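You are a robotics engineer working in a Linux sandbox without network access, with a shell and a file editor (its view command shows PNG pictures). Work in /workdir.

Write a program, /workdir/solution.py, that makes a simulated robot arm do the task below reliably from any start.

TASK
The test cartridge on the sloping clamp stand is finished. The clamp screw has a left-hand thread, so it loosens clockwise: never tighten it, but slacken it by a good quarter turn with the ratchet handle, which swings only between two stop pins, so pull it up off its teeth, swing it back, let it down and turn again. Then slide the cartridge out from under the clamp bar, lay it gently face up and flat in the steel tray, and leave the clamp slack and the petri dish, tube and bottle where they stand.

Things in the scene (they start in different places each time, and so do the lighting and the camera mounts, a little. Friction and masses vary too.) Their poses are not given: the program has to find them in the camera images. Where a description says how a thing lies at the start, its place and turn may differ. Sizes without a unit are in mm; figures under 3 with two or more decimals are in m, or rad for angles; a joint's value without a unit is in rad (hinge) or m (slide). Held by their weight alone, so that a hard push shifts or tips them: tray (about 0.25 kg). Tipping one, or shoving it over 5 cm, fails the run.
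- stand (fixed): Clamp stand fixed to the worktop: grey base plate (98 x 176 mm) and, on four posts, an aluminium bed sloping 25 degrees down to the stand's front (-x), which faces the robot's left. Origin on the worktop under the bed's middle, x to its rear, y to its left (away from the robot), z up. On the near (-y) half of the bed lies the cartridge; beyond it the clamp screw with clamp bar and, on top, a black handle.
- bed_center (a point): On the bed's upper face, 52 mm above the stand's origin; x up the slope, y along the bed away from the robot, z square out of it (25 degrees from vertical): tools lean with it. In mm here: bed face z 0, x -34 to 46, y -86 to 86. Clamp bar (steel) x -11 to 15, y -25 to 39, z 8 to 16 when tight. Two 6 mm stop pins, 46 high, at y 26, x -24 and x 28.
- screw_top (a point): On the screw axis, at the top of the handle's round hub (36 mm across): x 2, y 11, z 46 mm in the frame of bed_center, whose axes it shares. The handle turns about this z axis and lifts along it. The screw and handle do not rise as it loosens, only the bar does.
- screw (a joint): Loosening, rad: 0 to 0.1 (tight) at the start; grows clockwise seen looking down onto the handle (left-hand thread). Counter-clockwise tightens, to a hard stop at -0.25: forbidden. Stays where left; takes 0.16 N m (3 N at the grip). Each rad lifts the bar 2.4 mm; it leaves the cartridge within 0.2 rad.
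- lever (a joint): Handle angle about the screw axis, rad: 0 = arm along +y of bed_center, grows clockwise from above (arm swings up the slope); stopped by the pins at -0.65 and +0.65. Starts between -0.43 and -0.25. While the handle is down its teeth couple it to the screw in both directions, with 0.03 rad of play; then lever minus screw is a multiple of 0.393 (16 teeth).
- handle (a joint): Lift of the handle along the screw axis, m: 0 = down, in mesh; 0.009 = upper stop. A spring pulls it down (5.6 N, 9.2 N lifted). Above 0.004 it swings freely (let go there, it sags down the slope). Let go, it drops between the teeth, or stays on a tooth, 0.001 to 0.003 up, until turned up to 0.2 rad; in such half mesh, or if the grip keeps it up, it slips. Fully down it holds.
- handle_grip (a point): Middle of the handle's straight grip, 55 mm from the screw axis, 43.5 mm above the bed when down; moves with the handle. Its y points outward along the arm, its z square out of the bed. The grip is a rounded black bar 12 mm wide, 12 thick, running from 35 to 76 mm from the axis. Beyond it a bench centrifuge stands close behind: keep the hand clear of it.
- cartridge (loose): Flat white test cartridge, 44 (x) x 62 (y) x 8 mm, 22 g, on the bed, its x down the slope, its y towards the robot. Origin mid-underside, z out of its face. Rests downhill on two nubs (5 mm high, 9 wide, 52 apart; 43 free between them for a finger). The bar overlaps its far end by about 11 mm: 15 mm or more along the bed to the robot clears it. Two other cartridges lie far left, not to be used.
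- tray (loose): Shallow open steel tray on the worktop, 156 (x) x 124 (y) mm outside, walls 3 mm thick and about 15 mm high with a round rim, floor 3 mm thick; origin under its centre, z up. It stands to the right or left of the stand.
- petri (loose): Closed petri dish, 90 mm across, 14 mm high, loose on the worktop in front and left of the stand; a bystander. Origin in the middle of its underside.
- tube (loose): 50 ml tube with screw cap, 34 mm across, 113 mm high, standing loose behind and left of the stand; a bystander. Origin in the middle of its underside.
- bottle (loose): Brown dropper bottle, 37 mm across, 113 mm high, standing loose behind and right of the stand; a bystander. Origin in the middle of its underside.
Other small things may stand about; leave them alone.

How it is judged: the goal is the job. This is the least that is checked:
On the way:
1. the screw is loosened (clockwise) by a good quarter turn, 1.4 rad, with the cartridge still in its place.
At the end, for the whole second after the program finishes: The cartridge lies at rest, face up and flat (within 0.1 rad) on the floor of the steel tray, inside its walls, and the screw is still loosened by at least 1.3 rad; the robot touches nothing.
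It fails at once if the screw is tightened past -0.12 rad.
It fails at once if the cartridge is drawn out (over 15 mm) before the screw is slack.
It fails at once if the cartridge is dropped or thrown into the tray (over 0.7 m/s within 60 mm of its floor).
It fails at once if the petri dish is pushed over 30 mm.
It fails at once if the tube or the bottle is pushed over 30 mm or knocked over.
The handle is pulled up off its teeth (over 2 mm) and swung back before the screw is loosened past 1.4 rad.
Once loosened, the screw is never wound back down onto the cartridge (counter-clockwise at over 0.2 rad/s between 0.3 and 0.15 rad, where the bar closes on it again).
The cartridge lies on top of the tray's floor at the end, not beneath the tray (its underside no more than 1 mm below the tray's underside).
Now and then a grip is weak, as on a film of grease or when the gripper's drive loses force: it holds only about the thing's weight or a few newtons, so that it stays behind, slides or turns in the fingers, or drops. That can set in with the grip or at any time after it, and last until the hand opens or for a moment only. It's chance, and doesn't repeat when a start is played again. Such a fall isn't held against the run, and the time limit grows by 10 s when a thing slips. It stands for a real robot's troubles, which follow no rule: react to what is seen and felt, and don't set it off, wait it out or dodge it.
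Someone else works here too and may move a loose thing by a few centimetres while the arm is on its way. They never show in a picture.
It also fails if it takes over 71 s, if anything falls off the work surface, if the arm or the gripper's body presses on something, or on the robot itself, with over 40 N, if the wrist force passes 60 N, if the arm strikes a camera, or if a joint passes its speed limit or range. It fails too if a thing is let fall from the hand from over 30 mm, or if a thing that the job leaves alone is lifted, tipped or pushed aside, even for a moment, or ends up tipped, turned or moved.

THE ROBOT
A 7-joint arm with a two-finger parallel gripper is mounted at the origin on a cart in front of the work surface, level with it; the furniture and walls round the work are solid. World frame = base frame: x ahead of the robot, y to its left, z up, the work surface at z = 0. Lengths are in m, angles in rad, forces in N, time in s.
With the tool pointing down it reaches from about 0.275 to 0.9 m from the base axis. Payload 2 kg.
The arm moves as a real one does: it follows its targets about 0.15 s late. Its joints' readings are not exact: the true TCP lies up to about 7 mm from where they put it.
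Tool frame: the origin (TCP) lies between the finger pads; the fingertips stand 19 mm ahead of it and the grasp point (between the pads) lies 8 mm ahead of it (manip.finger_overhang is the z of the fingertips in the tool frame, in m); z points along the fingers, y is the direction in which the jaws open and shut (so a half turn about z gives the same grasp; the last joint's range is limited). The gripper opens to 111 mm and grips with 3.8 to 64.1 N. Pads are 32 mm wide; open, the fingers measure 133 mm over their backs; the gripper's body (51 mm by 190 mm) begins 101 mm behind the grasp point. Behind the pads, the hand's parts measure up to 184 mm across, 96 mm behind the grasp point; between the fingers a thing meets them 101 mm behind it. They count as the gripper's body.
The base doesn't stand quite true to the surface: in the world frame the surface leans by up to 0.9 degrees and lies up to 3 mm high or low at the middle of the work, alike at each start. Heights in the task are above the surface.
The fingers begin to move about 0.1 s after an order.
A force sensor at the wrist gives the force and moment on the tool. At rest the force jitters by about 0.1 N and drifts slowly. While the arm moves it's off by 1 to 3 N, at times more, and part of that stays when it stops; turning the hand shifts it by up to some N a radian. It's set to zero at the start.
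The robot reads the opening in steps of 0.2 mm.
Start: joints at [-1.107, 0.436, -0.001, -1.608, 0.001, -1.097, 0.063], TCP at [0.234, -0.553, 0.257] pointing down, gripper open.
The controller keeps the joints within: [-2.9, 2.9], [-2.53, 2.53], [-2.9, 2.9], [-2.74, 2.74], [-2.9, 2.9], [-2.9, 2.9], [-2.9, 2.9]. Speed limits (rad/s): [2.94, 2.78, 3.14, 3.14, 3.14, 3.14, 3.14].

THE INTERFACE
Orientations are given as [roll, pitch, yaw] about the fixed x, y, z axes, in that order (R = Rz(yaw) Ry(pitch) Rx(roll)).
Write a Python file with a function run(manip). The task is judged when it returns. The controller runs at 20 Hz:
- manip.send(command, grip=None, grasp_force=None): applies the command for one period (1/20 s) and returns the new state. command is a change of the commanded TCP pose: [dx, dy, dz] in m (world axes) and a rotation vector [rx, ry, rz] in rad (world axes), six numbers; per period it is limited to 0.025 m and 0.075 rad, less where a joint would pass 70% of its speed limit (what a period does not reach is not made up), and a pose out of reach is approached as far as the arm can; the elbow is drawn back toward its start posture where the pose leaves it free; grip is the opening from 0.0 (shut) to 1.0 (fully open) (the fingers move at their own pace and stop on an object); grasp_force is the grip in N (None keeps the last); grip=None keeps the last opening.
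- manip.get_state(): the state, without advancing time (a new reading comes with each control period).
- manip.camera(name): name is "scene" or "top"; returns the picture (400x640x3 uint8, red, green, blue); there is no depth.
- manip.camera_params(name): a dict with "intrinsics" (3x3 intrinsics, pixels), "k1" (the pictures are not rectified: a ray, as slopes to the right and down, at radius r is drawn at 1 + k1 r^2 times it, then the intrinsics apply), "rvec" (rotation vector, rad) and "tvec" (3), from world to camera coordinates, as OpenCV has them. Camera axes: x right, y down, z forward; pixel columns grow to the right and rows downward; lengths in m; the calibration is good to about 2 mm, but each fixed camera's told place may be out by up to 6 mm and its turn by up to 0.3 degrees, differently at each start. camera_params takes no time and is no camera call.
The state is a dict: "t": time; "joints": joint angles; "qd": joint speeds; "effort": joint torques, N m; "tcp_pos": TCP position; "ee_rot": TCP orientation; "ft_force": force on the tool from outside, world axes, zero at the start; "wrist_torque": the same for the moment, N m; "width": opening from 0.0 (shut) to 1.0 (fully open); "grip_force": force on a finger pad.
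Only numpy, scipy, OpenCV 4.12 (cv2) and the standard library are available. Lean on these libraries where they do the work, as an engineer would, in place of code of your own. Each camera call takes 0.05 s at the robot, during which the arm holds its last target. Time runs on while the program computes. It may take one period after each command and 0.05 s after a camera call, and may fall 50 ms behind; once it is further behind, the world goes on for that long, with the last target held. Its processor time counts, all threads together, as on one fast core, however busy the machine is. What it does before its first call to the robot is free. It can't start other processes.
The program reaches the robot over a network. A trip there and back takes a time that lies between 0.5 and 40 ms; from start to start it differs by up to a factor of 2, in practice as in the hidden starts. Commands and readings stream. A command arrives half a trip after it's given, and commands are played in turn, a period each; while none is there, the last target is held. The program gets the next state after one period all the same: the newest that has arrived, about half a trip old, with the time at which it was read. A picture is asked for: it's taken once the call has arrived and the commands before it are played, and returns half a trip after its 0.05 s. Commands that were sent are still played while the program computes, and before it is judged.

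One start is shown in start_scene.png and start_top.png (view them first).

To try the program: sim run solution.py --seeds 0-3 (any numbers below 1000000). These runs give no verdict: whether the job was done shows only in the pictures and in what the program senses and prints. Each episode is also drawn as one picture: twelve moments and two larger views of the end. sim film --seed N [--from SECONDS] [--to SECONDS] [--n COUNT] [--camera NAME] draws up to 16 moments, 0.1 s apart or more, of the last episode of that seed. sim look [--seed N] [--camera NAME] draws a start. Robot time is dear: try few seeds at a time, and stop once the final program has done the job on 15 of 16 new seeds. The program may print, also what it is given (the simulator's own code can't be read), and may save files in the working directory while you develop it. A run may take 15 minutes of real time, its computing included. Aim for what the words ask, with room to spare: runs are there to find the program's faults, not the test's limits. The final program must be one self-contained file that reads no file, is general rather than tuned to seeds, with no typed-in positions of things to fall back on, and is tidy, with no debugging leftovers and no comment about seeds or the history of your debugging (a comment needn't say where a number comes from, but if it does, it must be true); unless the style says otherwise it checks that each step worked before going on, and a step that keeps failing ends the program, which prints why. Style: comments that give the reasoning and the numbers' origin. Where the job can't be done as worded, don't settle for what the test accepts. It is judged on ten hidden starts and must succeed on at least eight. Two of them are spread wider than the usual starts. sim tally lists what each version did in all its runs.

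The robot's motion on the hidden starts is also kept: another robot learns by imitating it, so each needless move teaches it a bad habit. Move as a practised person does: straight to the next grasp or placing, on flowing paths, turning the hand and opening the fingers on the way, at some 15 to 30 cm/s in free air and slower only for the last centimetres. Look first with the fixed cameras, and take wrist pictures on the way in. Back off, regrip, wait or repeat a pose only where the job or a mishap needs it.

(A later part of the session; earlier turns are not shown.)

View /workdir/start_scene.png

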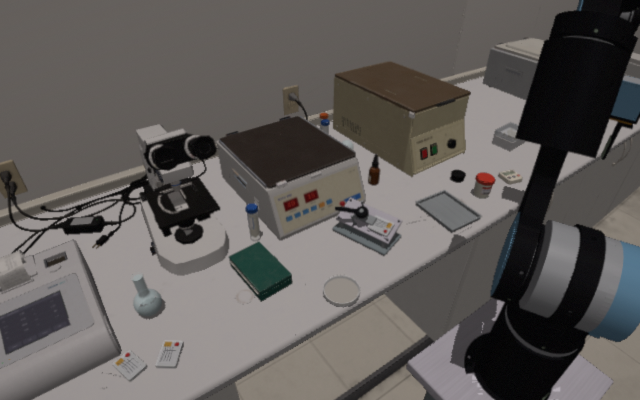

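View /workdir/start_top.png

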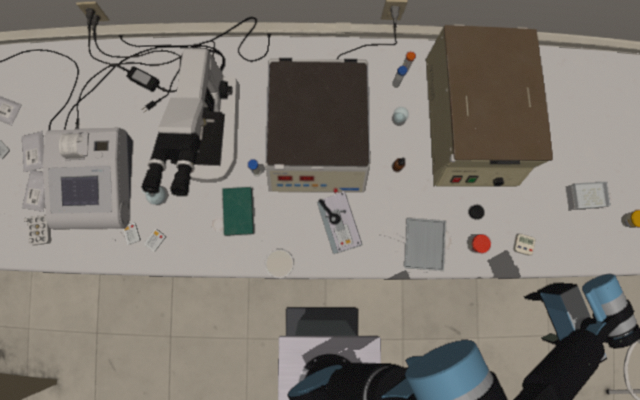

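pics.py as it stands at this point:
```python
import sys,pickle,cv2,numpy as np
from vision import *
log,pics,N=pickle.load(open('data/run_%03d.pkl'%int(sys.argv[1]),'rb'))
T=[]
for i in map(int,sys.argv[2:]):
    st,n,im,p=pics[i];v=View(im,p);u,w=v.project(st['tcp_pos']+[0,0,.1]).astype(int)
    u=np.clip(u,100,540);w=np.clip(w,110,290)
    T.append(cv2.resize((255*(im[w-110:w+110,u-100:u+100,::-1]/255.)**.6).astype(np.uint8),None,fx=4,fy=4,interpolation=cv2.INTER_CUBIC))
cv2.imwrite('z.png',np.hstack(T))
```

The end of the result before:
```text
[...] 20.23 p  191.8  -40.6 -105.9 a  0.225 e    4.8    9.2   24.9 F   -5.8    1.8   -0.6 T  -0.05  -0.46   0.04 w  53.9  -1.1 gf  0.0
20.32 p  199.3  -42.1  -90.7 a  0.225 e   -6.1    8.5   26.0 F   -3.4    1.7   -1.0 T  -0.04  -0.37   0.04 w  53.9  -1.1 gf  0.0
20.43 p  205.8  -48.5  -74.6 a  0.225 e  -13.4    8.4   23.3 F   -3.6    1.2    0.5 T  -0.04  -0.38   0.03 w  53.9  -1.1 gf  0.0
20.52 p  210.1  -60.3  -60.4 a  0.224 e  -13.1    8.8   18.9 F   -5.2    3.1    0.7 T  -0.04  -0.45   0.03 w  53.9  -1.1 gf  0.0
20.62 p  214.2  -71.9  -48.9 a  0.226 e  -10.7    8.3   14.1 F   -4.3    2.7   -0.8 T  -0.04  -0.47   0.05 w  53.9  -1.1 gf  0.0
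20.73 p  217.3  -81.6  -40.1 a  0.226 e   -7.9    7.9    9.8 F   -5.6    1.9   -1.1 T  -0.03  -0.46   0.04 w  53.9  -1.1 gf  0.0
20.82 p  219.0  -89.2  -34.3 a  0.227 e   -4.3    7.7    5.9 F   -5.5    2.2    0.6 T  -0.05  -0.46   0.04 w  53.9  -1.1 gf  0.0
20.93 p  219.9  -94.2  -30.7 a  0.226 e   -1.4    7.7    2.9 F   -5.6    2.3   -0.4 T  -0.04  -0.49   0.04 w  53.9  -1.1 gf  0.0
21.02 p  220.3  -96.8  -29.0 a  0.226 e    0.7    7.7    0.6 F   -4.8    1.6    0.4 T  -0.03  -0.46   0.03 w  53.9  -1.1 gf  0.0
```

View /workdir/pics/film_20_0.png

```bash
cd /workdir; python3 - <<'E'
import pickle,numpy as np
log,pics,N=pickle.load(open('data/run_001.pkl','rb'))
np.set_printoptions(precision=2,suppress=True,linewidth=200)
for s in log:
    if abs(s['qd']).max()>1.2 or 15.6<s['t']<17: print(round(s['t'],2),s['joints'],s['qd'],s['c']*[1e3,1e3,1e3,1,1,1])
for a,p,f,m,t in N['samples'][::2]: print('%.2f %.3f %.3f'%(t,a,m))
print(N['bedz'],N['floor'])
E
python3 pics.py 1 4 5
```

View /workdir/z.png

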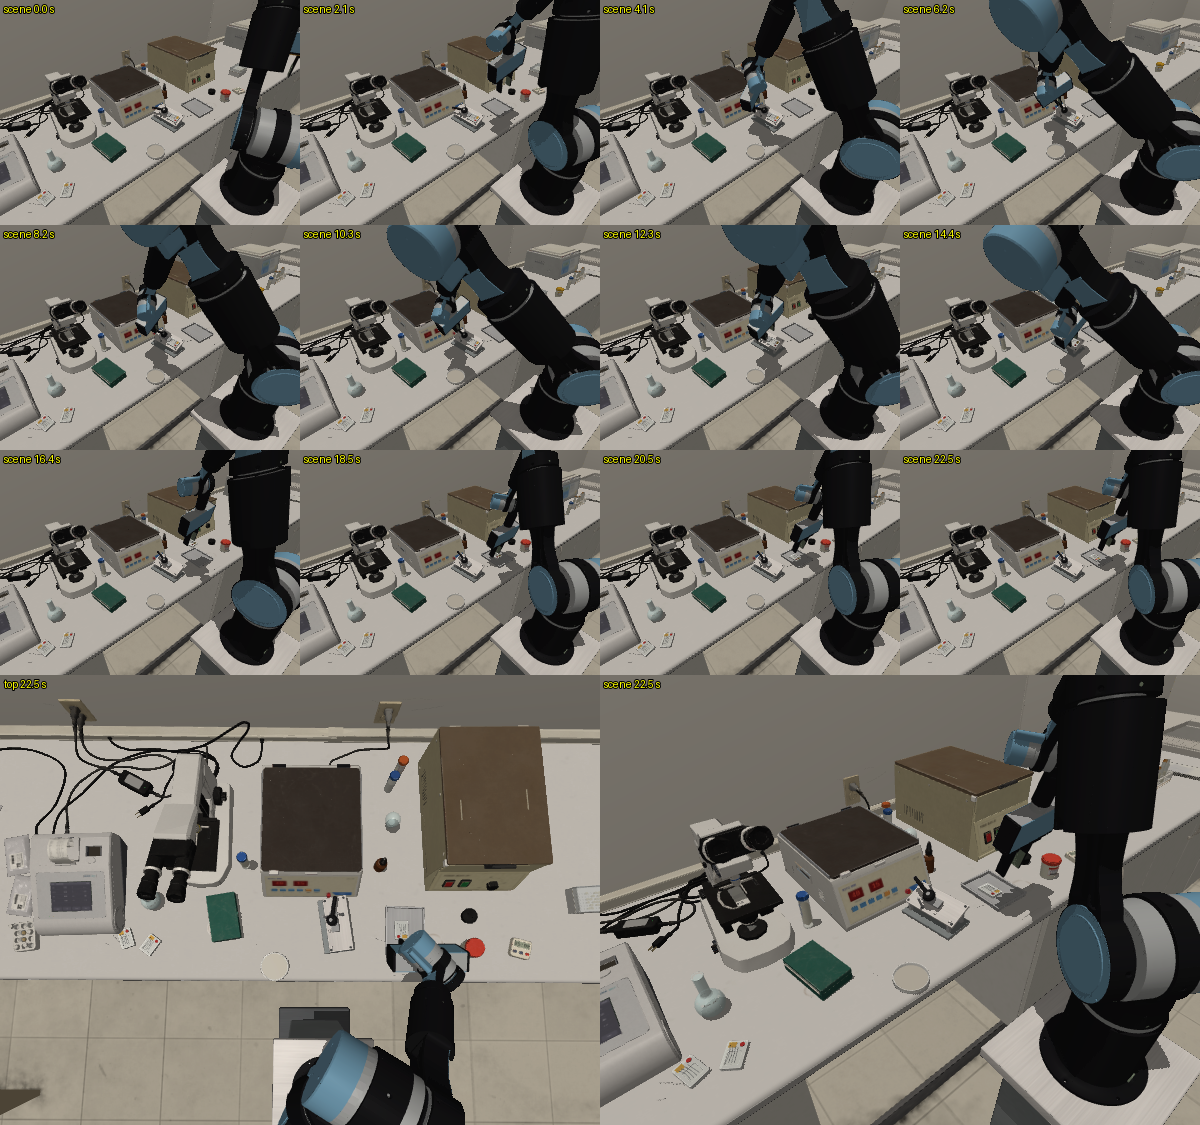

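```text
15.65 [ 0.97  0.67 -0.8  -2.27 -0.01 -0.17  0.16] [ 0.18 -0.52 -0.27  0.17 -0.14 -0.57 -0.11] [ 0.81 -3.35  7.57  0.01  0.   -0.  ]
15.7 [ 0.97  0.65 -0.81 -2.26 -0.02 -0.2   0.15] [ 0.06 -0.54 -0.2   0.16 -0.15 -0.51 -0.14] [ 1.14 -4.69  5.97  0.01  0.   -0.  ]
15.75 [ 0.97  0.62 -0.82 -2.25 -0.03 -0.22  0.14] [-0.07 -0.53 -0.11  0.15 -0.15 -0.44 -0.18] [ 1.49 -6.1   4.56  0.01  0.   -0.  ]
15.8 [ 0.96  0.59 -0.82 -2.25 -0.03 -0.24  0.13] [-0.24 -0.51 -0.02  0.13 -0.15 -0.35 -0.23] [ 1.9  -7.8   3.21  0.01  0.   -0.  ]
15.85 [ 0.95  0.57 -0.82 -2.24 -0.04 -0.26  0.12] [-0.43 -0.49  0.08  0.12 -0.14 -0.27 -0.3 ] [ 2.36 -9.7   1.69  0.02  0.   -0.01]
15.9 [ 0.92  0.54 -0.81 -2.23 -0.05 -0.27  0.1 ] [-0.68 -0.49  0.23  0.11 -0.12 -0.19 -0.4 ] [  2.75 -11.32   0.28   0.02   0.    -0.01]
15.95 [ 0.88  0.52 -0.79 -2.23 -0.05 -0.28  0.08] [-0.97 -0.5   0.44  0.1  -0.08 -0.13 -0.52] [  3.11 -12.8    0.06   0.03   0.    -0.01]
16.0 [ 0.82  0.49 -0.77 -2.22 -0.06 -0.28  0.05] [-1.31 -0.53  0.68  0.11 -0.02 -0.11 -0.67] [  3.33 -13.71   0.06   0.03   0.    -0.01]
16.05 [ 0.75  0.46 -0.73 -2.22 -0.06 -0.29  0.01] [-1.63 -0.56  0.91  0.13  0.04 -0.14 -0.83] [  3.35 -13.79   0.06   0.03   0.    -0.01]
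16.1 [ 0.66  0.44 -0.68 -2.21 -0.05 -0.3  -0.03] [-1.88 -0.56  1.08  0.16  0.19 -0.19 -0.95] [  3.34 -13.8    0.05   0.03   0.    -0.01]
16.15 [ 0.56  0.41 -0.62 -2.2  -0.04 -0.31 -0.08] [-2.02 -0.52  1.18  0.2   0.32 -0.25 -1.06] [  3.34 -13.8    0.05   0.03   0.    -0.01]
16.2 [ 0.46  0.38 -0.56 -2.19 -0.02 -0.32 -0.14] [-2.07 -0.45  1.23  0.23  0.45 -0.3  -1.16] [  3.34 -13.79   0.04   0.03   0.    -0.01]
16.25 [ 0.36  0.36 -0.5  -2.18  0.01 -0.34 -0.2 ] [-2.08 -0.36  1.24  0.28  0.57 -0.36 -1.25] [  3.33 -13.78   0.03   0.03   0.    -0.01]
16.3 [ 0.25  0.35 -0.43 -2.16  0.04 -0.36 -0.26] [-2.07 -0.26  1.22  0.33  0.69 -0.44 -1.34] [  3.25 -13.43   0.02   0.03   0.    -0.01]
16.35 [ 0.15  0.34 -0.37 -2.14  0.08 -0.38 -0.33] [-2.02 -0.16  1.16  0.39  0.75 -0.49 -1.35] [  3.05 -12.61   0.02   0.02   0.    -0.01]
16.4 [ 0.05  0.33 -0.32 -2.12  0.12 -0.41 -0.4 ] [-1.89 -0.06  1.04  0.43  0.74 -0.52 -1.28] [  2.84 -11.71   0.01   0.02   0.    -0.01]
16.45 [-0.04  0.33 -0.27 -2.1   0.15 -0.43 -0.46] [-1.67  0.02  0.86  0.45  0.67 -0.52 -1.16] [  2.63 -10.83   0.01   0.02   0.    -0.  ]
16.5 [-0.12  0.33 -0.23 -2.08  0.18 -0.46 -0.51] [-1.42  0.09  0.68  0.44  0.57 -0.49 -1.01] [  2.43 -10.02  -0.28   0.01   0.    -0.  ]
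16.55 [-0.18  0.34 -0.2  -2.06  0.21 -0.48 -0.56] [-1.17  0.13  0.53  0.43  0.48 -0.45 -0.85] [ 2.18 -8.97 -1.61  0.01  0.   -0.  ]
16.6 [-0.23  0.35 -0.18 -2.04  0.23 -0.5  -0.6 ] [-0.95  0.17  0.41  0.39  0.38 -0.38 -0.71] [ 1.86 -7.64 -3.13  0.01  0.   -0.  ]
16.65 [-0.28  0.36 -0.16 -2.02  0.25 -0.52 -0.63] [-0.77  0.19  0.33  0.34  0.31 -0.27 -0.59] [ 1.48 -6.07 -4.52  0.    0.   -0.  ]
16.7 [-0.31  0.37 -0.15 -2.    0.26 -0.53 -0.66] [-0.62  0.21  0.27  0.27  0.24 -0.16 -0.49] [ 1.13 -4.65 -5.94  0.    0.   -0.  ]
16.75 [-0.34  0.38 -0.13 -1.99  0.27 -0.53 -0.68] [-0.49  0.23  0.24  0.19  0.2  -0.04 -0.41] [ 0.81 -3.33 -7.61  0.    0.   -0.  ]
16.8 [-0.36  0.39 -0.12 -1.98  0.28 -0.53 -0.7 ] [-0.39  0.25  0.21  0.11  0.17  0.04 -0.34] [ 0.46 -1.87 -9.25  0.    0.   -0.  ]
16.85 [-0.38  0.4  -0.11 -1.98  0.29 -0.53 -0.71] [-0.31  0.27  0.19  0.03  0.15  0.19 -0.29] [ 0.1  -0.42 -9.03  0.    0.    0.  ]
16.9 [-0.39  0.42 -0.1  -1.98  0.3  -0.52 -0.73] [-0.24  0.28  0.19 -0.03  0.14  0.3  -0.24] [ 0.    0.   -8.17  0.    0.    0.  ]
16.95 [-0.4   0.43 -0.09 -1.98  0.3  -0.5  -0.74] [-0.18  0.28  0.18 -0.08  0.13  0.34 -0.2 ] [ 0.    0.   -7.29  0.    0.    0.  ]
5.17 -0.252 0.007
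5.28 -0.244 0.002
5.38 -0.226 0.032
5.47 -0.191 0.083
5.58 -0.142 0.094
5.67 -0.079 0.116
5.78 -0.006 0.151
5.88 0.073 0.175
5.97 0.155 0.169
6.08 0.235 0.168
6.17 0.309 0.145
6.28 0.374 0.140
6.38 0.424 0.113
6.47 0.459 -0.153
6.58 0.474 -0.193
6.67 0.479 -0.195
6.78 0.480 -0.050
6.88 0.480 -0.037
6.97 0.481 -0.050
7.08 0.481 -0.044
7.17 0.481 -0.028
7.28 0.479 -0.060
7.38 0.466 -0.039
7.47 0.435 -0.062
7.58 0.388 -0.052
7.67 0.329 -0.047
7.78 0.258 -0.046
7.88 0.181 -0.036
7.97 0.100 -0.027
8.07 0.018 -0.028
8.18 -0.062 -0.018
8.28 -0.136 -0.013
8.38 -0.201 -0.009
8.47 -0.255 -0.001
8.57 -0.294 0.002
8.68 -0.315 0.004
8.78 -0.325 0.000
8.88 -0.327 -0.010
8.97 -0.328 -0.003
9.07 -0.329 -0.003
9.18 -0.329 -0.007
9.28 -0.329 -0.177
9.38 -0.329 -0.104
9.47 -0.329 -0.104
9.57 -0.321 -0.125
9.68 -0.299 -0.042
9.78 -0.261 -0.034
9.88 -0.209 0.002
9.97 -0.145 0.008
10.07 -0.072 0.153
10.18 0.007 0.171
10.28 0.090 0.170
10.38 0.173 0.163
10.47 0.253 0.152
10.57 0.327 0.145
10.68 0.392 0.143
10.78 0.446 0.114
10.88 0.484 0.122
10.97 0.504 0.112
(array([ 0.46, -0.05,  0.05]), np.float64(-0.0052882810910303765), array([-0., -0.,  0.])) [ 0.49 -0.26 -0.  ]
```

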